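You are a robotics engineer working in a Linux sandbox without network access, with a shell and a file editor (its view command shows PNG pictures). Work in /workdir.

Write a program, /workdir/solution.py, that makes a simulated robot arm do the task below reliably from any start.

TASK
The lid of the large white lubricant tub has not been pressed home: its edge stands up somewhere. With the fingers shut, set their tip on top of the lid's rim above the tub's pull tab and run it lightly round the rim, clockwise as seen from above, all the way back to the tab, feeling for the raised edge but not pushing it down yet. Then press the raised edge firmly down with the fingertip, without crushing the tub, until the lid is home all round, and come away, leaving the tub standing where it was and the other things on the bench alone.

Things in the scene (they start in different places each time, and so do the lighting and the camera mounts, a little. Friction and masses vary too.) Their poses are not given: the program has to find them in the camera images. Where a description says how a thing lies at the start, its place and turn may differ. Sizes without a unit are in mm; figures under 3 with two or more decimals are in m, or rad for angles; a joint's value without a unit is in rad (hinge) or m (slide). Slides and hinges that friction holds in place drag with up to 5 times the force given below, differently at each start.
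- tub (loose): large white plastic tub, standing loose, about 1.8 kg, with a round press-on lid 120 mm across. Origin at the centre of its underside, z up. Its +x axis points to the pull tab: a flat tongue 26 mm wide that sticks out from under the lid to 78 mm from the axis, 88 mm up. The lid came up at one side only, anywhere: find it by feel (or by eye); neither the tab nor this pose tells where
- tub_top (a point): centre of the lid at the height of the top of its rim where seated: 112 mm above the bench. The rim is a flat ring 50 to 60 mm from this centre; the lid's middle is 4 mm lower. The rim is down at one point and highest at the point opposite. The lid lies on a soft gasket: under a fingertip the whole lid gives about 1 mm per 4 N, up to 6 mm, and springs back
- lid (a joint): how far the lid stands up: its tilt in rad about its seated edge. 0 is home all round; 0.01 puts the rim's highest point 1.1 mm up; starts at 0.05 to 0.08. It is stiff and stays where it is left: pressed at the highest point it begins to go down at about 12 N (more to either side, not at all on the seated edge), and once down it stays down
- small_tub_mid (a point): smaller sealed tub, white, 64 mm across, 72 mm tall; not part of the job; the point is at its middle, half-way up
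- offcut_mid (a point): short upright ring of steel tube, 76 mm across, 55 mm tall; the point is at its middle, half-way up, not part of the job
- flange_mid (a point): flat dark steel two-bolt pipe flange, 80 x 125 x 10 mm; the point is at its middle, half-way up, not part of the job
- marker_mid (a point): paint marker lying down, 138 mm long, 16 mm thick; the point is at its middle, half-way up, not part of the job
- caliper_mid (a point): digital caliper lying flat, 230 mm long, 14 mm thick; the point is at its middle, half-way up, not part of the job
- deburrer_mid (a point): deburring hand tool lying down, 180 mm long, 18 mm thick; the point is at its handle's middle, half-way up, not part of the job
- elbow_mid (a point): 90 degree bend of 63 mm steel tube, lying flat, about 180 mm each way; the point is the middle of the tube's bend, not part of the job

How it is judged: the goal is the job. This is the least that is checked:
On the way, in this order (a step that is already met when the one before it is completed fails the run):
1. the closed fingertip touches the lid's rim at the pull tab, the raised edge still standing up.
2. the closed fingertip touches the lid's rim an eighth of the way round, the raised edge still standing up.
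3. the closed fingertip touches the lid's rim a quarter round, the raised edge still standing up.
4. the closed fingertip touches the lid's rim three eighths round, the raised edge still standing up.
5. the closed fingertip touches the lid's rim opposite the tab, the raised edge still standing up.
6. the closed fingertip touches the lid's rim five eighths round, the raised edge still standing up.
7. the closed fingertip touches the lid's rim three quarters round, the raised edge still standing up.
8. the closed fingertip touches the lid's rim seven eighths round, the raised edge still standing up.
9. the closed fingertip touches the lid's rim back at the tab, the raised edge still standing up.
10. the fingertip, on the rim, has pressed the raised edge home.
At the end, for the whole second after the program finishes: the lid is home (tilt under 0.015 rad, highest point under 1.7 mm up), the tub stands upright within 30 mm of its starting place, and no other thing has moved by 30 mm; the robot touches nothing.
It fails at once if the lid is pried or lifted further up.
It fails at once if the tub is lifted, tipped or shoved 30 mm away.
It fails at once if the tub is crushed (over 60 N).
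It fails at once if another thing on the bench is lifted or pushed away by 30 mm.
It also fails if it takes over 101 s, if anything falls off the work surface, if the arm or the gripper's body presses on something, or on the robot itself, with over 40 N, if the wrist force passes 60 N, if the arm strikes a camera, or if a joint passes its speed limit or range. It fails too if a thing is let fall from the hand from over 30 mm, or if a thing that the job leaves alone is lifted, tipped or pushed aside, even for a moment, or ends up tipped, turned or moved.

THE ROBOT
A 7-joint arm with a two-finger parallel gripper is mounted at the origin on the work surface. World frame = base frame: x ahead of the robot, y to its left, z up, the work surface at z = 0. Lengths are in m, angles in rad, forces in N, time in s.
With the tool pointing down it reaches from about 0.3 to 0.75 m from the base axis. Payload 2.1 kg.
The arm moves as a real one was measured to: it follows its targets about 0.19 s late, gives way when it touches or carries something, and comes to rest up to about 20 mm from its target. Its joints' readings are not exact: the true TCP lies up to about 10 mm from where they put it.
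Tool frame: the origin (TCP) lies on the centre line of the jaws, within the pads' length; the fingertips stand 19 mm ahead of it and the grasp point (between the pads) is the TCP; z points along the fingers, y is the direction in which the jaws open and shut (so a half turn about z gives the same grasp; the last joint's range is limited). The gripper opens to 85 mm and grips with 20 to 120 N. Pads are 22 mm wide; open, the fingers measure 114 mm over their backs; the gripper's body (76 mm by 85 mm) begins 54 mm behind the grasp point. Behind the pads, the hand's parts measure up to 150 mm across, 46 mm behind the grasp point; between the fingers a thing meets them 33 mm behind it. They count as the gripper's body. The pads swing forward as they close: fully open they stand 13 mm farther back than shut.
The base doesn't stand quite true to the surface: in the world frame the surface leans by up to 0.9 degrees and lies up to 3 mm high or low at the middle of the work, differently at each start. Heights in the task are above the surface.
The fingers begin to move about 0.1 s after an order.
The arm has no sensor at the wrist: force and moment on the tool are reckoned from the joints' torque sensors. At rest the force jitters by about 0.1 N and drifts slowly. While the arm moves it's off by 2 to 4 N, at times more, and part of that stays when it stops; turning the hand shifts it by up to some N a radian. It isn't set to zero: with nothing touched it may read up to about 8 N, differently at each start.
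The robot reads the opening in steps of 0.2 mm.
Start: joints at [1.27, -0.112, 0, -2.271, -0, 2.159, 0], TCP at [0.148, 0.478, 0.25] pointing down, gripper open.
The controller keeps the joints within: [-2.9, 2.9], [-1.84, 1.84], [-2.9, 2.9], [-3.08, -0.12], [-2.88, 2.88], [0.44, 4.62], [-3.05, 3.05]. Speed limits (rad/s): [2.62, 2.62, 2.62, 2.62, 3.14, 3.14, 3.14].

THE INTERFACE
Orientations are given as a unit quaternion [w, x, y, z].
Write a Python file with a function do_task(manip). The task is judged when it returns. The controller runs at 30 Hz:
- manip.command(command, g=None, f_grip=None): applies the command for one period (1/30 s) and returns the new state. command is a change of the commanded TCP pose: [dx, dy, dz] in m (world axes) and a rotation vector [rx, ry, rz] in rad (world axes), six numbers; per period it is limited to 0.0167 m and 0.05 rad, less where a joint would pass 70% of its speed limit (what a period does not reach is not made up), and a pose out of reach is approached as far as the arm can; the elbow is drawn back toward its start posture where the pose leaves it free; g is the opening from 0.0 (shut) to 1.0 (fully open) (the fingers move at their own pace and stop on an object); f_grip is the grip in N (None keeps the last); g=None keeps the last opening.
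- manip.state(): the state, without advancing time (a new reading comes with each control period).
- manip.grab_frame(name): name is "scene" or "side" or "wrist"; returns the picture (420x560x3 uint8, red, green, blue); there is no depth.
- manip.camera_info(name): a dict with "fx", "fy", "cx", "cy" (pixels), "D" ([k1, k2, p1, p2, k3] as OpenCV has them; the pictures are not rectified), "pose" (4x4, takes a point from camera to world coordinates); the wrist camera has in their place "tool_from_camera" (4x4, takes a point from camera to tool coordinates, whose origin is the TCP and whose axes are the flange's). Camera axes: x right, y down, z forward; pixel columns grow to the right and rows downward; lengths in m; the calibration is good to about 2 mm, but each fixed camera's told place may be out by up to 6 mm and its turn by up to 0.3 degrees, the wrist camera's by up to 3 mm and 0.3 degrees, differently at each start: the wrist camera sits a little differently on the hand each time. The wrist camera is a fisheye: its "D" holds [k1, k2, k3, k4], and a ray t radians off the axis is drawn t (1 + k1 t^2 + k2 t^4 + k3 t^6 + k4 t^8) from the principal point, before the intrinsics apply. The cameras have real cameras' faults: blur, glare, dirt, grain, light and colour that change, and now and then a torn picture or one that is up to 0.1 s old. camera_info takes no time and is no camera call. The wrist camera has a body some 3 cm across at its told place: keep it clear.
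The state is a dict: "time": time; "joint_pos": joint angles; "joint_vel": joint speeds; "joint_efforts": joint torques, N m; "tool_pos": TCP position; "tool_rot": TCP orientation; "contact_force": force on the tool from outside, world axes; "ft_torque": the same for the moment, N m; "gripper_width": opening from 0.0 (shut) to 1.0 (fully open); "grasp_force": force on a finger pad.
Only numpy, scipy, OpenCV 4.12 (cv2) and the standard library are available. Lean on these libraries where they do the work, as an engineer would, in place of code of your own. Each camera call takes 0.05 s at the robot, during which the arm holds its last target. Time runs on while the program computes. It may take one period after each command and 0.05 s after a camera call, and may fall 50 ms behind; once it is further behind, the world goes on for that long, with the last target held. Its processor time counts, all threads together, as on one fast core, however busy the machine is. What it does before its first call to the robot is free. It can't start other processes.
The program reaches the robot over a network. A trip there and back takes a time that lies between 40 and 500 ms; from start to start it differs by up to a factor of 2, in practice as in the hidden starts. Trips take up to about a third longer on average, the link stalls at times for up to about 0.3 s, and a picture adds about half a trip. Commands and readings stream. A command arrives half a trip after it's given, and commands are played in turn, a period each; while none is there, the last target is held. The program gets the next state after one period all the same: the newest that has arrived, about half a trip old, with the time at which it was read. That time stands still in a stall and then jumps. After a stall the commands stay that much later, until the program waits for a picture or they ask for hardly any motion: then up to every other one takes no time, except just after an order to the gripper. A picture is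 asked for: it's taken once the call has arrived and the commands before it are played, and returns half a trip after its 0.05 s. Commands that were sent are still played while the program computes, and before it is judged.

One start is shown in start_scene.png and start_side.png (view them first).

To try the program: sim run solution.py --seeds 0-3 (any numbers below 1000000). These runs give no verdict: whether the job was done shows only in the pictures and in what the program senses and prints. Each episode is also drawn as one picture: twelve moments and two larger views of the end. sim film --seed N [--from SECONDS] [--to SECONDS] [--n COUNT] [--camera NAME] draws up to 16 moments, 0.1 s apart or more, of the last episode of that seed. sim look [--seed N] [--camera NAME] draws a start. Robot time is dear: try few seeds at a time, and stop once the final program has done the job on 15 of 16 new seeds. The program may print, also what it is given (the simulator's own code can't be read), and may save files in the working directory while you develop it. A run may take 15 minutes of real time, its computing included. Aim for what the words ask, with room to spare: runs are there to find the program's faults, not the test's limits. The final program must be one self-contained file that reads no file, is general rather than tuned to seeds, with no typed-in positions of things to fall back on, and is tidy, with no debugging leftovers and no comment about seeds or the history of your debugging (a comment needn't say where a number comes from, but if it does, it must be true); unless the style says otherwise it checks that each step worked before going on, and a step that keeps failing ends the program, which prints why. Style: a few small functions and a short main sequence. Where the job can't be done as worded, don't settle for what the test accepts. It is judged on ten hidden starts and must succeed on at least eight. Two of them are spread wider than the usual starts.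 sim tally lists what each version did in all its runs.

View /workdir/start_scene.png

View /workdir/start_side.png

```bash
cd /workdir; ls -la; sim --help; sim run --help; sim look --help; sim film --help; nproc; python3 -V
```

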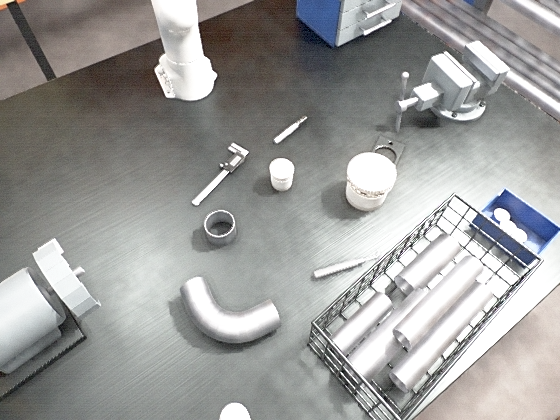

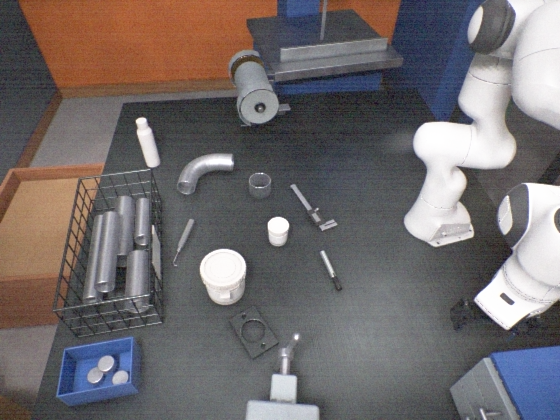

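```text
total 820
drwxr-xr-x  3 agent agent   4096 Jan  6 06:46 .
drwxr-xr-x 23 root  root    4096 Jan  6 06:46 ..
drwxr-xr-x  2 agent agent   4096 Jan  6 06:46 pics
-rw-r--r--  1 agent agent 410214 Jan  1  1970 start_scene.png
-rw-r--r--  1 agent agent 411536 Jan  1  1970 start_side.png
usage: sim [-h] {run,look,film,tally} ...

positional arguments:
  {run,look,film,tally}

options:
  -h, --help            show this help message and exit
usage: sim run [-h] [--seeds SEEDS] [--film] program

positional arguments:
  program

options:
  -h, --help     show this help message and exit
  --seeds SEEDS
  --film
usage: sim look [-h] [--seed SEED] [--camera CAMERA]

options:
  -h, --help       show this help message and exit
  --seed SEED
  --camera CAMERA
usage: sim film [-h] [--seed SEED] [--from START] [--to STOP] [--n N]
                [--camera CAMERA]

options:
  -h, --help       show this help message and exit
  --seed SEED
  --from START
  --to STOP
  --n N
  --camera CAMERA
4
Python 3.13.15
```

```bash
cd /workdir; for s in 1 2 3; do sim look --seed $s; done; sim look --seed 1 --camera wrist; ls pics; python3 -c "import matplotlib; print(1)"; pip list 2>/dev/null
```

```bash
cd /workdir; mkdir -p d; cat > p0.py <<'E'
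import numpy as np, cv2, pickle, time
def do_task(m):
    np.set_printoptions(precision=4,suppress=True)
    out={}
    print(m.state())
    for n in ("scene","side","wrist"):
        out[n]=(m.camera_info(n),m.grab_frame(n)); print(n,out[n][0], m.state()['time'])
    out['s']=m.state()
    pickle.dump(out,open('d/p0_%d.pkl'%(time.time()*1000),'wb'))
E
sim run p0.py --seeds 0; ls d pics
```

```text
picture: /workdir/pics/look_1.png
picture: /workdir/pics/look_2.png
picture: /workdir/pics/look_3.png
picture: /workdir/pics/look_4.png
look_1.png
look_2.png
look_3.png
look_4.png
Traceback (most recent call last):
  File "<string>", line 1, in <module>
    import matplotlib; print(1)
    ^^^^^^^^^^^^^^^^^
ModuleNotFoundError: No module named 'matplotlib'
```

```text
seed 0: ran (2.64 s)
  peaks (forces smoothed over 0.04 s; joint_speed as a share of its limit): {'wrist_N': 0.05, 'joint_speed': 0.0}
  printed:
    {'time': 0.0, 'joint_pos': array([ 1.27  , -0.1073,  0.    , -2.2705, -0.    ,  2.1592,  0.    ]), 'joint_vel': array([-0.0008, -0.0006, -0.0006, -0.0003,  0.0005,  0.0009,  0.0001]), 'joint_efforts': array([  0.4677, -28.6714,   0.3427,  23.4272,   0.8646,   2.1995,
            -0.1039]), 'tool_pos': array([0.1481, 0.4773, 0.2483]), 'tool_rot': array([ 0.0012,  0.8051,  0.5932, -0.0016]), 'contact_force': array([ 1.3912,  1.4468, -2.3451]), 'ft_torque': array([ 0.1859, -0.3412, -0.101 ]), 'grasp_force': 0.0, 'gripper_width': 1.0007259953161591}
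    scene {'fx': 430.84999999999997, 'fy': 430.84999999999997, 'cx': 278.71250000000003, 'cy': 175.375, 'D': array([ 0.16, -0.22,  0.  ,  0.  ,  0.  ]), 'pose': array([[ 0.5651,  0.6771, -0.4714,  1.0508],
           [ 0.825 , -0.456 ,  0.334 , -0.4131],
           [ 0.0112, -0.5776, -0.8162,  1.0052],
           [ 0.    ,  0.    ,  0.    ,  1.    ]])} 0.2667
    side {'fx': 381.72749999999996, 'fy': 380.73875, 'cx': 271.27500000000003, 'cy': 211.62625, 'D': array([-0.0514,  0.0538, -0.0002,  0.0007, -0.0175]), 'pose': array([[-0.9991,  0.0321, -0.0265,  0.5629],
           [ 0.0416,  0.7544, -0.6551,  0.7232],
           [-0.001 , -0.6556, -0.7551,  0.9682],
           [ 0.    ,  0.    ,  0.    ,  1.    ]])} 0.7167
    wrist {'fx': 366.8875, 'fy': 366.625, 'cx': 279.5, 'cy': 209.5, 'D': array([-0.012,  0.   ,  0.   ,  0.   ]), 'tool_from_camera': array([[-0.001 ,  0.9643,  0.2648, -0.0676],
           [-1.    , -0.001 , -0.0004,  0.0224],
           [-0.0002, -0.2648,  0.9643, -0.1241],
           [ 0.    ,  0.    ,  0.    ,  1.    ]])} 1.2167
1 run
d:
p0_1799218004050.pkl

pics:
look_1.png
look_2.png
look_3.png
look_4.png
```

View /workdir/pics/look_1.png

View /workdir/pics/look_2.png

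View /workdir/pics/look_3.png

View /workdir/pics/look_4.png

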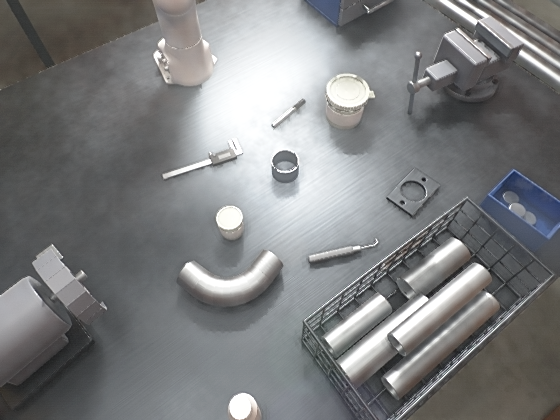

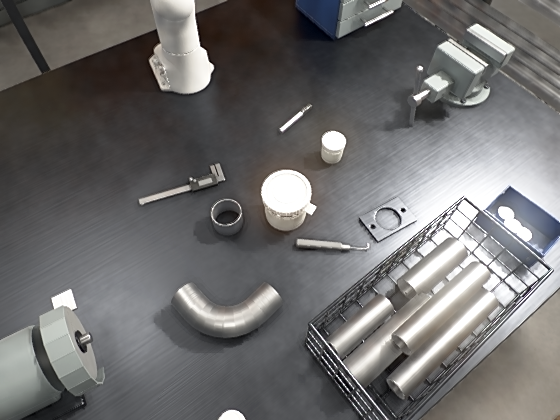

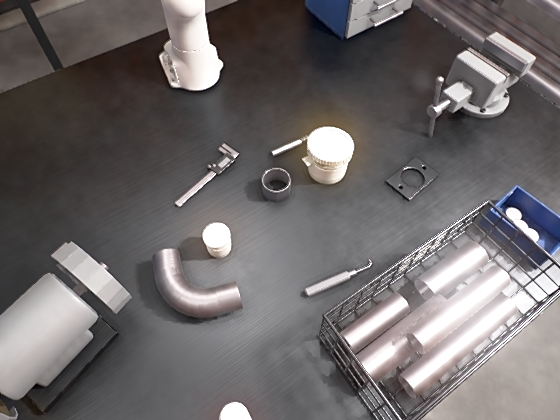

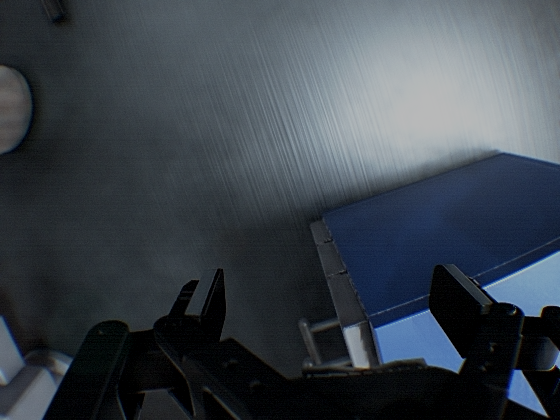

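```bash
cd /workdir; cat > base.py <<'E'
import numpy as np, cv2, pickle, time
from scipy.spatial.transform import Rotation as Rot
from scipy.ndimage import map_coordinates
DT=1/30
def project(cam,pts):
    T=cam['pose']; p=(pts.reshape(-1,3)-T[:3,3])@T[:3,:3]
    K=np.array([[cam['fx'],0,cam['cx']],[0,cam['fy'],cam['cy']],[0,0,1]]); D=np.asarray(cam['D'],float)
    if len(D)==4: uv=cv2.fisheye.projectPoints(p[None],np.zeros(3),np.zeros(3),K,D)[0]
    else: uv=cv2.projectPoints(p,np.zeros(3),np.zeros(3),K,D)[0]
    return uv.reshape(pts.shape[:-1]+(2,))
def plan_view(cam,img,xs,ys,z):
    X,Y=np.meshgrid(xs,ys); uv=project(cam,np.dstack([X,Y,np.full_like(X,z)])).astype(np.float32)
    return cv2.remap(img,uv[...,0],uv[...,1],cv2.INTER_LINEAR)
def coarse(views):
    st=0.004; xs=np.arange(0.15,0.9,st); ys=np.arange(-0.5,0.55,st)
    w=[]
    for cam,img in views:
        g=plan_view(cam,img.min(2),xs,ys,0.112).astype(np.float32)
        w.append(g/np.percentile(img.min(2),99))
    both=np.minimum(*w)
    r=np.hypot(*np.mgrid[-22:23,-22:23])*st
    a=(r<0.055)*1.;b=((r>0.068)&(r<0.088))*1.
    sc=cv2.filter2D(both,-1,a/a.sum()-b/b.sum())
    i,j=np.unravel_index(sc.argmax(),sc.shape)
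    s2=sc.copy(); cv2.circle(s2,(j,i),20,0,-1)
    print('coarse',xs[j],ys[i],sc.max(),s2.max())
    return np.array([xs[j],ys[i],0.112]),both
class Arm:
    def __init__(s,m):
        s.m=m; s.s=m.state(); s.p=s.s['tool_pos'].copy(); s.R=Rot.from_quat(s.s['tool_rot'],scalar_first=True); s.log=[]; s.tag=''
    def step(s,p=None,R=None):
        p=s.p if p is None else p; R=s.R if R is None else R
        s.s=s.m.command(np.r_[p-s.p,(R*s.R.inv()).as_rotvec()],g=0.0); s.p=np.array(p); s.R=R
        s.log.append(dict(s.s,cmd=s.p.copy(),cR=s.R.as_quat(scalar_first=True),tag=s.tag))
    def move(s,p,R=None,v=0.2):
        R=s.R if R is None else R
        p0,R0=s.p,s.R; rv=(R*R0.inv()).as_rotvec()
        n=int(max(np.linalg.norm(p-p0)/v,np.linalg.norm(rv)/0.7,0.3)/DT)
        for k in range(1,n+1):
            u=(1-np.cos(np.pi*k/n))/2; s.step(p0+u*(p-p0),Rot.from_rotvec(u*rv)*R0)
    def wait(s,t):
        for _ in range(int(t/DT)): s.step()
def down(yaw): return Rot.from_euler('xz',[np.pi,yaw])
E
cat > t1.py <<'E'
from base import *
import glob
o=pickle.load(open(glob.glob('d/p0*')[0],'rb'))
c,b=coarse([o['scene'],o['side']]); cv2.imwrite('v.png',cv2.resize(b*200,None,fx=3,fy=3))
E
python3 t1.py
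cat base.py - > p1.py <<'E'
def do_task(m):
    views=[(m.camera_info(n),m.grab_frame(n)) for n in ('scene','side')]
    c,_=coarse(views); a=Arm(m); yaw=np.arctan2(c[1],c[0]); R=down(yaw)
    ex=R.apply([1,0,0]); ey=R.apply([0,1,0]); ez=np.array([0,0,1.])
    shots=[]
    def shot():
        a.wait(0.7); im=m.grab_frame('wrist'); a.step(); shots.append((im,a.s,a.p.copy()))
    a.move(c+ex*0.04+ez*0.15,R); shot()
    a.move(c+ex*0.055-ey*0.02+ez*0.08); shot()
    a.move(c+ex*0.055-ey*0.02+ez*0.05); shot()
    a.move(c+ex*0.03+ey*0.05+ez*0.08); shot()
    a.move(c+ex*0.03-ey*0.09+ez*0.08); shot()
    c2=c+ez*0.06
    pt=lambda t:c2+0.055*np.array([np.cos(t),np.sin(t),0])
    a.move(pt(0)); shot()
    for tag,T in (('c1',12),('c2',12),('c3',24)):
        a.tag=tag
        for t in np.linspace(0,-2*np.pi,T*30): a.step(pt(t))
        a.tag='w'; shot()
    a.tag='z'
    for dz in (0.02,-0.02,0.02,-0.02): a.move(a.p+ez*dz,v=0.01); a.wait(1)
    pickle.dump(dict(views=views,c=c,shots=shots,log=a.log,wc=m.camera_info('wrist')),open('d/p1_%d.pkl'%(time.time()*1000),'wb'))
E
sim run p1.py --seeds 0-1; ls d
```

```text
coarse 0.4900000000000003 -0.2679999999999998 0.6282929811422846 0.23010415069260068
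seed 0: ran (79.53 s, 0.07 s of it while the program computed)
  peaks (forces smoothed over 0.04 s; joint_speed as a share of its limit): {'wrist_N': 2.31, 'joint_speed': 0.24}
  printed:
    coarse 0.4900000000000003 -0.2679999999999998 0.6282929811422846 0.23010415069260068
seed 1: ran (76.81 s, 0.07 s of it while the program computed)
  peaks (forces smoothed over 0.04 s; joint_speed as a share of its limit): {'wrist_N': 2.26, 'joint_speed': 0.19}
  printed:
    coarse 0.4500000000000003 0.2640000000000007 0.39624378049779346 0.22603673858305448
seed 0 drawn, picture: /workdir/pics/film_3_0.png
seed 1 drawn, picture: /workdir/pics/film_3_1.png
2 run
p0_1799218004050.pkl
p1_1799218135308.pkl
p1_1799218138571.pkl
[ WARN:0@0.309] global loadsave.cpp:1063 imwrite_ Unsupported depth image for selected encoder is fallbacked to CV_8U.
```

```bash
cd /workdir; cat > t2.py <<'E'
from base import *
import glob
for k,f in enumerate(sorted(glob.glob('d/p1*'))):
    o=pickle.load(open(f,'rb'))
    ims=[v[1] for v in o['views']]+[s[0] for s in o['shots'][:7]]
    cv2.imwrite(f'v{k}.png',np.vstack([np.hstack(ims[i:i+3]) for i in (0,3,6)])[...,::-1])
    for im,s,p in o['shots']: print(np.round((s['tool_pos']-p)*1000,1),s['contact_force'].round(1))
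E
python3 t2.py
```

View /workdir/v0.png

View /workdir/v1.png

```text
[-0.8 -1.1 -3.7] [-3.5 -2.2 -0.7]
[-1.1 -2.2 -7.2] [-3.2 -2.4  0.5]
[-0.8 -1.4 -2.3] [-3.5 -2.4  0.2]
[ 6.   5.4 -5.2] [-1.6 -3.4  0.4]
[-1.6  5.  -6.3] [-3.3 -1.9 -0.6]
[-5.8 -3.1 -1.6] [-2.6 -4.1 -1.1]
[ 1.5  6.2 -2.7] [-4.1 -1.4 -0.4]
[ 1.5  6.2 -2.7] [-3.1 -1.5 -1.2]
[ 1.3  6.7 -2.7] [-2.5 -2.6 -1.3]
[-0.2  1.5 -4.5] [ 5.8 -7.6 -3. ]
[-2.1  0.7 -7.8] [ 7.1 -6.8 -3.5]
[-0.4  2.2 -3.1] [ 5.3 -8.2 -1.6]
[ 8.4 -1.4 -5.7] [ 6.  -8.2 -1.8]
[ 3.9  4.  -7.2] [ 5.8 -6.5 -2.5]
[-5.8  3.  -1.9] [ 4.9 -7.7 -2.6]
[ 0.8  6.3 -2.6] [ 6.3 -6.9 -2.8]
[ 0.7  6.3 -2.6] [ 5.8 -6.3 -2.2]
[ 0.7  6.2 -2.6] [ 6.2 -6.8 -2.4]
```

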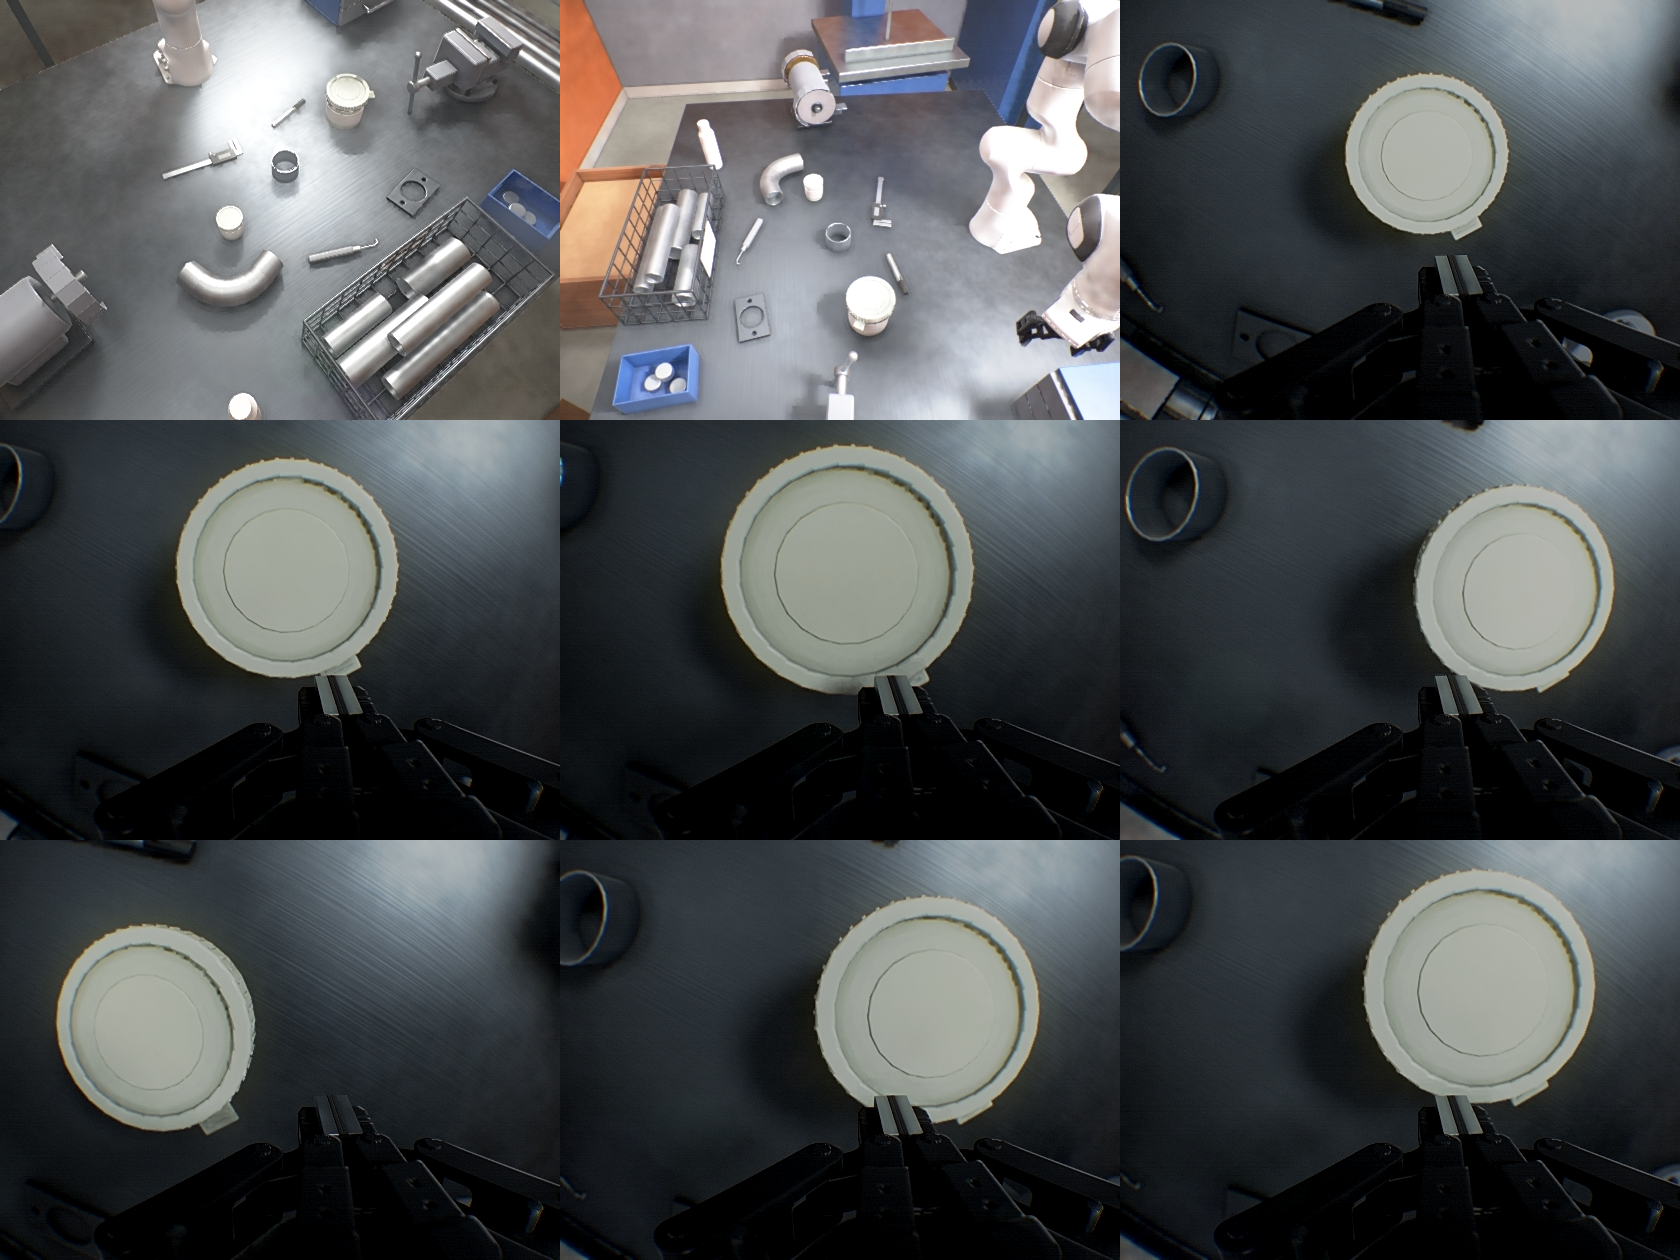

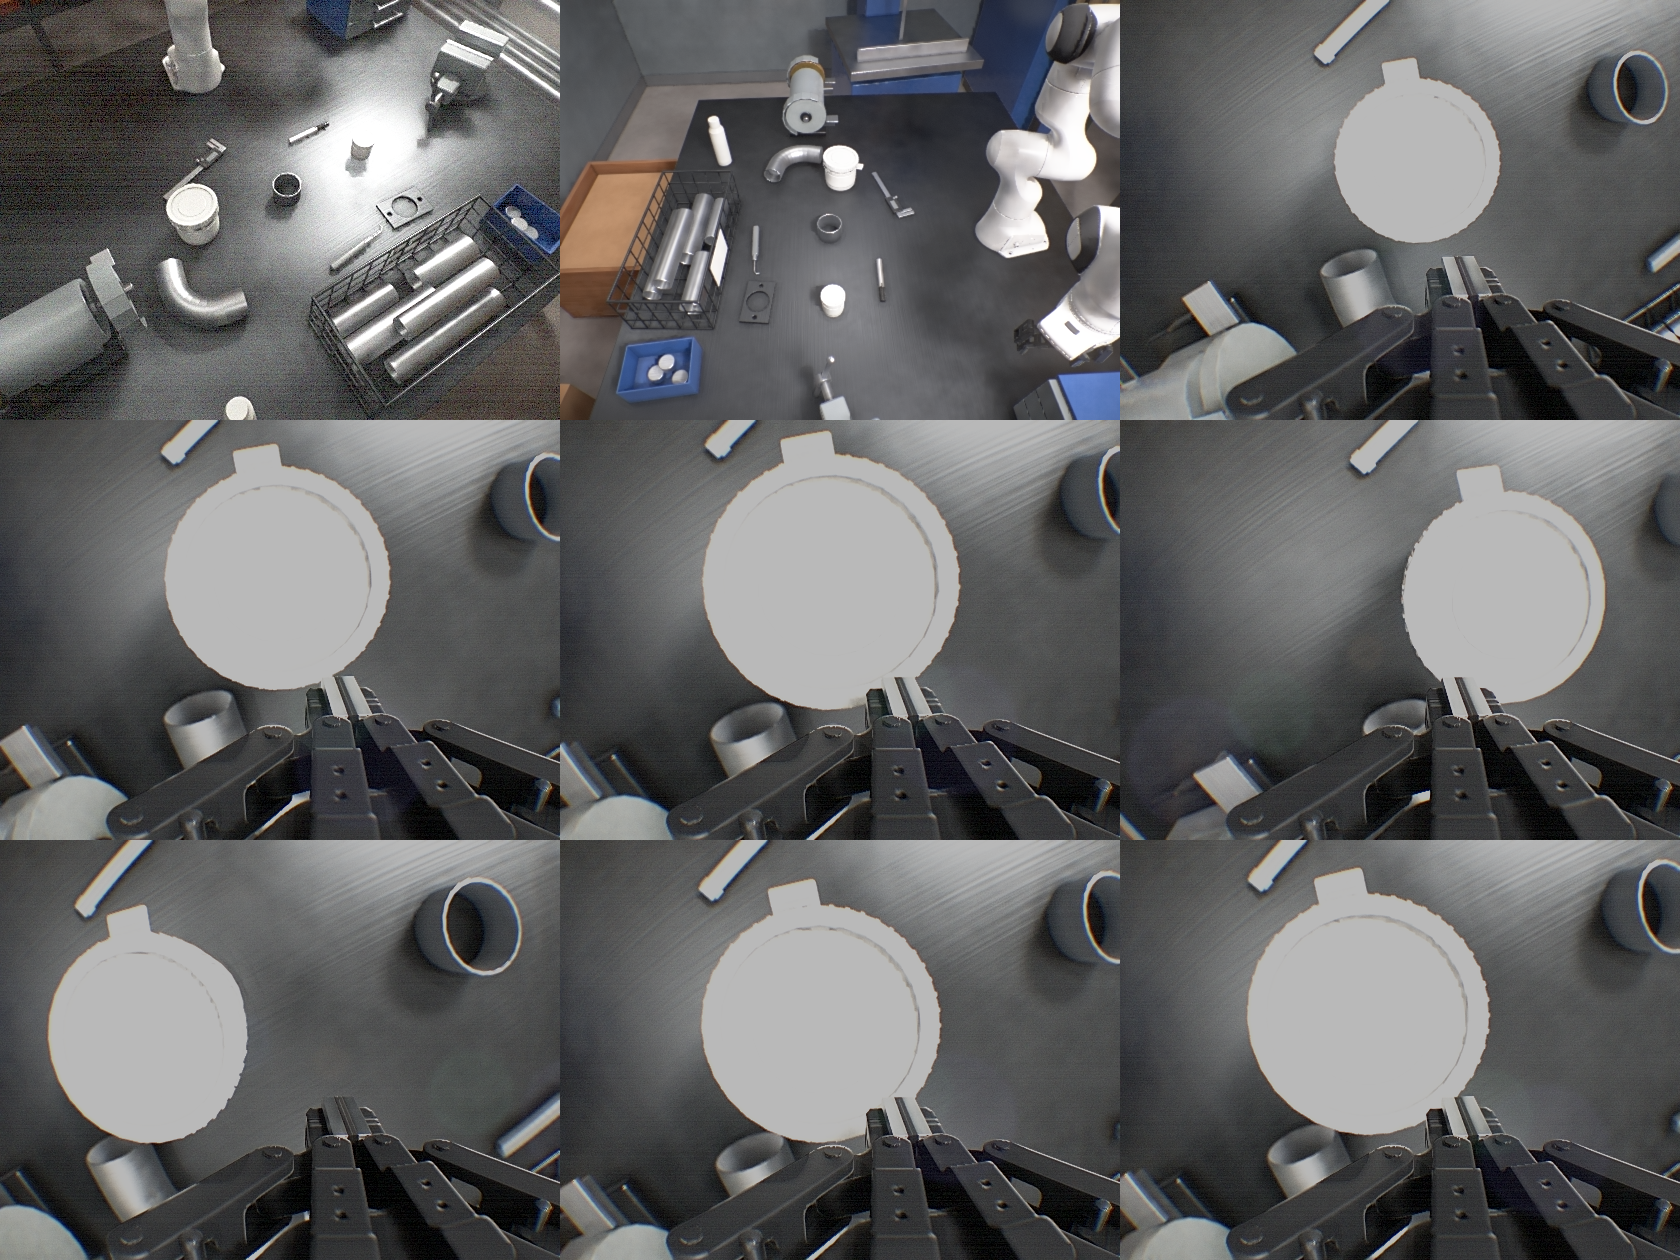

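```bash
cd /workdir; cat > plot.py <<'E'
import numpy as np, cv2
COL=[(0,0,220),(0,150,0),(220,0,0),(0,0,0),(200,0,200),(0,160,200),(160,160,0)]
def panel(t,Y,title,W=1500,H=230):
    im=np.full((H,W,3),255,np.uint8); Y=np.array(Y,float).reshape(len(t),-1)
    lo,hi=np.nanmin(Y),np.nanmax(Y)+1e-9
    st=min([s for s in (.001,.002,.005,.01,.02,.05,.1,.2,.5,1,2,5,10,20,50,100) if (hi-lo)/s<10])
    fy=lambda y:H-12-(y-lo)/(hi-lo)*(H-26); fx=lambda x:45+(x-t[0])/(t[-1]-t[0])*(W-50)
    for y in np.arange(np.ceil(lo/st)*st,hi,st):
        cv2.line(im,(45,int(fy(y))),(W,int(fy(y))),(215,)*3); cv2.putText(im,'%g'%round(y,3),(0,int(fy(y))+4),0,.4,(0,0,0))
    for x in np.arange(np.ceil(t[0]/5)*5,t[-1],5):
        cv2.line(im,(int(fx(x)),0),(int(fx(x)),H),(215,)*3); cv2.putText(im,'%g'%x,(int(fx(x)),H-2),0,.4,(0,0,0))
    for k in range(Y.shape[1]): cv2.polylines(im,[np.c_[fx(t),fy(Y[:,k])].astype(np.int32)],False,COL[k],1,cv2.LINE_AA)
    cv2.putText(im,title,(60,12),0,.5,(0,0,0)); return im
E
cat > t3.py <<'E'
from base import *
from plot import *
import glob
ps=[]
for k,f in enumerate(sorted(glob.glob('d/p1*'))):
    o=pickle.load(open(f,'rb')); L=[l for l in o['log'] if l['tag']]
    A=lambda k:np.array([l[k] for l in L]); t=A('time')
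    re=(Rot.from_quat(A('tool_rot'),scalar_first=True)*Rot.from_quat(A('cR'),scalar_first=True).inv()).as_rotvec()
    F=A('contact_force')
    ps+=[panel(t,(A('tool_pos')-A('cmd'))*1e3,'err mm'),panel(t,F-F.mean(0),'F'),panel(t,re*57.3,'rot err deg',H=150),panel(t,A('joint_pos')-A('joint_pos').mean(0),'q',H=150)]
cv2.imwrite('v.png',np.vstack(ps))
E
python3 t3.py
```

View /workdir/v.png

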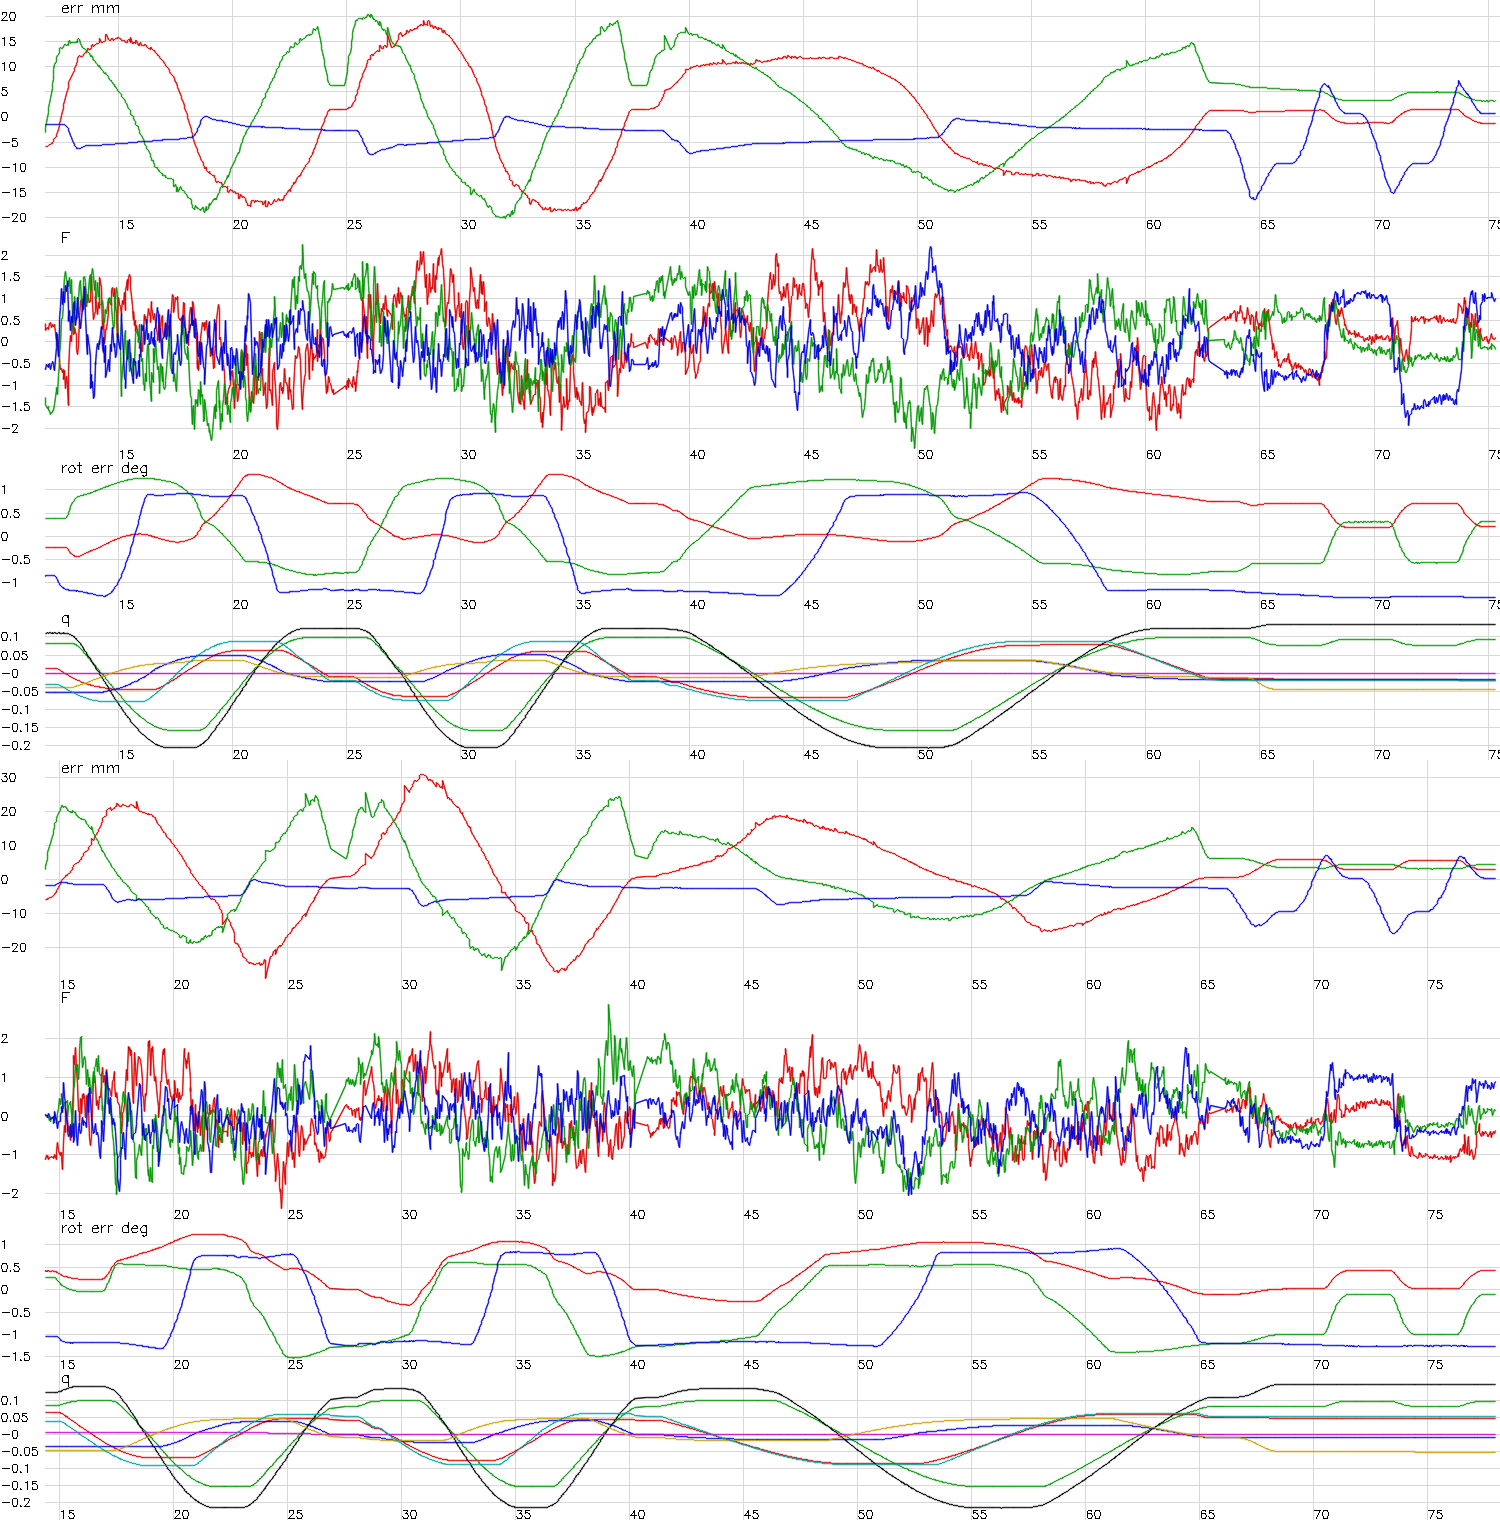

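```bash
cd /workdir; cat > t4.py <<'E'
from base import *
import glob
from scipy.optimize import least_squares
out=[]
def wcam(wc,s):
    T=np.eye(4); T[:3,:3]=Rot.from_quat(s['tool_rot'],scalar_first=True).as_matrix(); T[:3,3]=s['tool_pos']
    return dict(wc,pose=T@wc['tool_from_camera'])
for k,f in enumerate(sorted(glob.glob('d/p1*'))):
    o=pickle.load(open(f,'rb')); wc=o['wc']; print(wc['tool_from_camera'][:3,3])
    uv=project(dict(wc,pose=wc['tool_from_camera']),np.array([[-.011,y,z] for y in(-.007,0,.007) for z in (.019,-.019)]))
    im=o['shots'][2][0]; im=cv2.resize((255*(im[230:320,290:390]/255)**.6).astype(np.uint8),None,fx=7,fy=7,interpolation=cv2.INTER_CUBIC)
    for u in uv: cv2.circle(im,tuple(((u-[290,230]+.5)*7).astype(int)),3,(255,0,0),-1)
    out.append(im)
    for im,s,p in o['shots']:
        cam=wcam(wc,s); c=o['c'].copy(); g=cv2.GaussianBlur(im.mean(2),(0,0),1)
        th=np.linspace(0,2*np.pi,120,endpoint=False); d=np.c_[np.cos(th),np.sin(th),0*th]
        for w in (.02,.008,.004):
            r=np.arange(.06-w,.06+w,.00025); uv=project(cam,c+d[:,None]*r[:,None])
            v=map_coordinates(g,[uv[...,1],uv[...,0]],order=1); e=-np.gradient(v,axis=1); P=c+d*r[e.argmax(1)][:,None]
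            C=cam['pose'][:3,3]; ray=P-C
            f=lambda x:np.linalg.norm((C+ray*((x[2]-C[2])/ray[:,2])[:,None]-x)[:,:2],axis=1)-.06
            R=least_squares(f,c,loss='cauchy',f_scale=.0007); c=R.x
        print((c*1e3).round(1),(abs(R.fun)<.001).mean().round(2),((C-c)*1e3).round())
cv2.imwrite('v.png',np.hstack(out)[...,::-1])
E
python3 t4.py
```

View /workdir/v.png

```text
[-0.06763461  0.0224411  -0.12410002]
[457.4 263.5 116.9] 0.99 [-23. -34. 264.]
[455.5 265.6 117. ] 0.98 [-15. -11. 193.]
[455.  266.  117.1] 0.92 [-14. -11. 168.]
[453.7 264.8 116.8] 0.92 [  5. -77. 193.]
[456.3 267.8 119.9] 0.89 [-73.  38. 189.]
[454.1 265.2 117.1] 0.84 [ -2. -57. 178.]
[454.2 264.8 117.2] 0.89 [  3. -49. 175.]
[454.1 264.9 117.1] 0.89 [  3. -49. 175.]
[454.2 264.8 117.1] 0.9 [  2. -48. 175.]
[-0.06763478  0.02244265 -0.12410053]
[ 495.4 -280.5  122.7] 0.98 [-43.   8. 258.]
[ 496.9 -277.9  120.9] 0.95 [-20.  13. 188.]
[ 497.1 -277.9  120.7] 0.9 [-19.  13. 163.]
[ 493.8 -279.3  122. ] 0.7 [-64. -35. 188.]
[ 499.8 -277.2  125.5] 0.57 [ -8.  88. 183.]
[ 497.2 -278.4  121.8] 0.88 [-27.  26. 173.]
[ 497.5 -278.3  122. ] 0.92 [-24.  31. 170.]
[ 497.5 -278.3  122. ] 0.92 [-24.  31. 170.]
[ 497.5 -278.3  122. ] 0.94 [-24.  31. 170.]
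```

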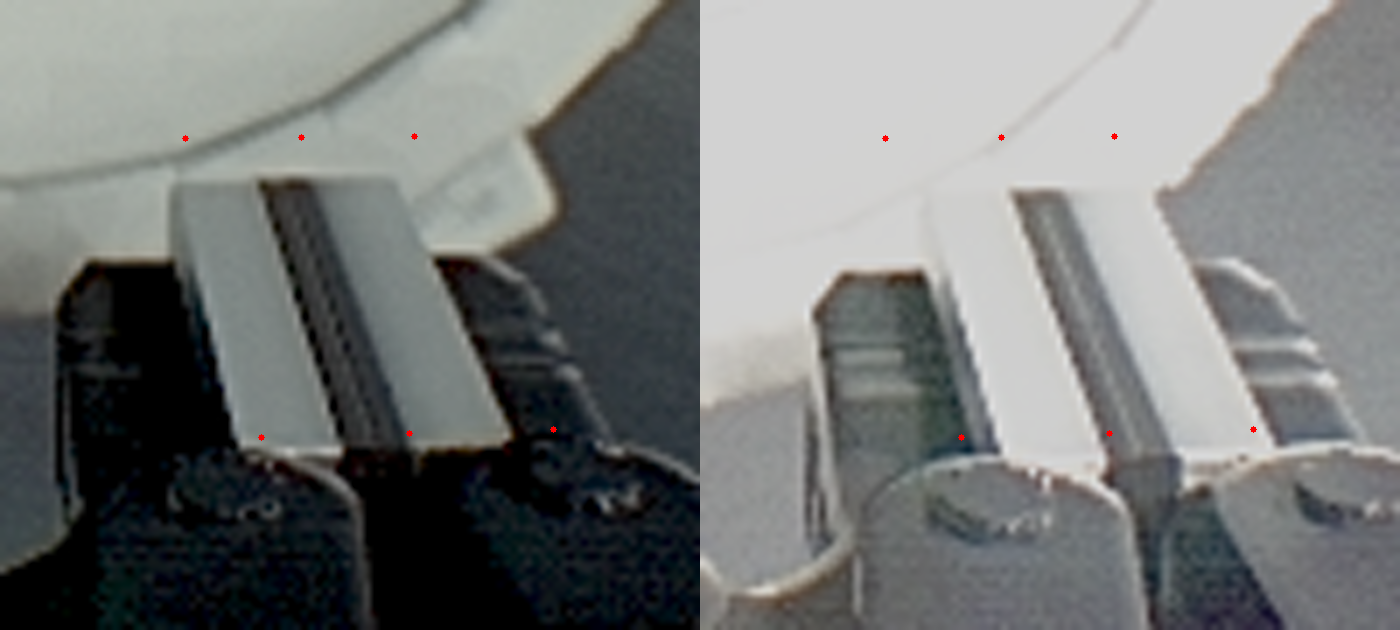

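```bash
cd /workdir; cat > kin.py <<'E'
import numpy as np
from scipy.spatial.transform import Rotation as Rot
DH=[(0,.333,0),(0,0,-1),(0,.316,1),(.0825,0,1),(-.0825,.384,-1),(0,0,1),(.088,0,1)]
def frames(q):
    T=np.eye(4); o=[]
    for (a,d,al),t in zip(DH,q):
        A=np.eye(4); A[:3,:3]=Rot.from_euler('XZ',[al*np.pi/2,t]).as_matrix(); A[:3,3]=A[:3,2]*d+[a,0,0]; T=T@A; o.append(T)
    return o
def jac(q,p):
    return np.array([np.r_[np.cross(T[:3,2],p-T[:3,3]),T[:3,2]] for T in frames(q)]).T
E
cat > t5.py <<'E'
from base import *
from plot import *
from kin import *
import glob
np.set_printoptions(precision=4,suppress=True,linewidth=150)
ps=[]
for k,f in enumerate(sorted(glob.glob('d/p1*'))):
    o=pickle.load(open(f,'rb')); L=[l for l in o['log'] if l['tag']]
    A=lambda k:np.array([l[k] for l in L]); t=A('time'); q=A('joint_pos'); P=A('tool_pos')
    T=frames(q[0])[-1]; print(np.linalg.inv(T)@np.r_[P[0],1])
    re=(Rot.from_quat(A('tool_rot'),scalar_first=True)*Rot.from_quat(A('cR'),scalar_first=True).inv()).as_rotvec()
    e=np.c_[P-A('cmd'),re]; J=np.array([jac(a,b) for a,b in zip(q,P)])
    dq=np.array([np.linalg.solve(j[:,[0,1,3,4,5,6]],x) for j,x in zip(J,e)])
    ps+=[panel(t,dq[:,[1,2,4]]*1e3,'dq 2,4,6 mrad',H=300),panel(t,dq[:,[0,3,5]]*1e3,'dq 1,5,7 mrad'),panel(t,A('joint_vel')[:,[1,3,5]],'qd 2 4 6')]
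cv2.imwrite('v.png',np.vstack(ps))
E
python3 t5.py
```

View /workdir/v.png

```text
[ 0.     -0.      0.2614  1.    ]
[ 0.     -0.      0.2614  1.    ]
```

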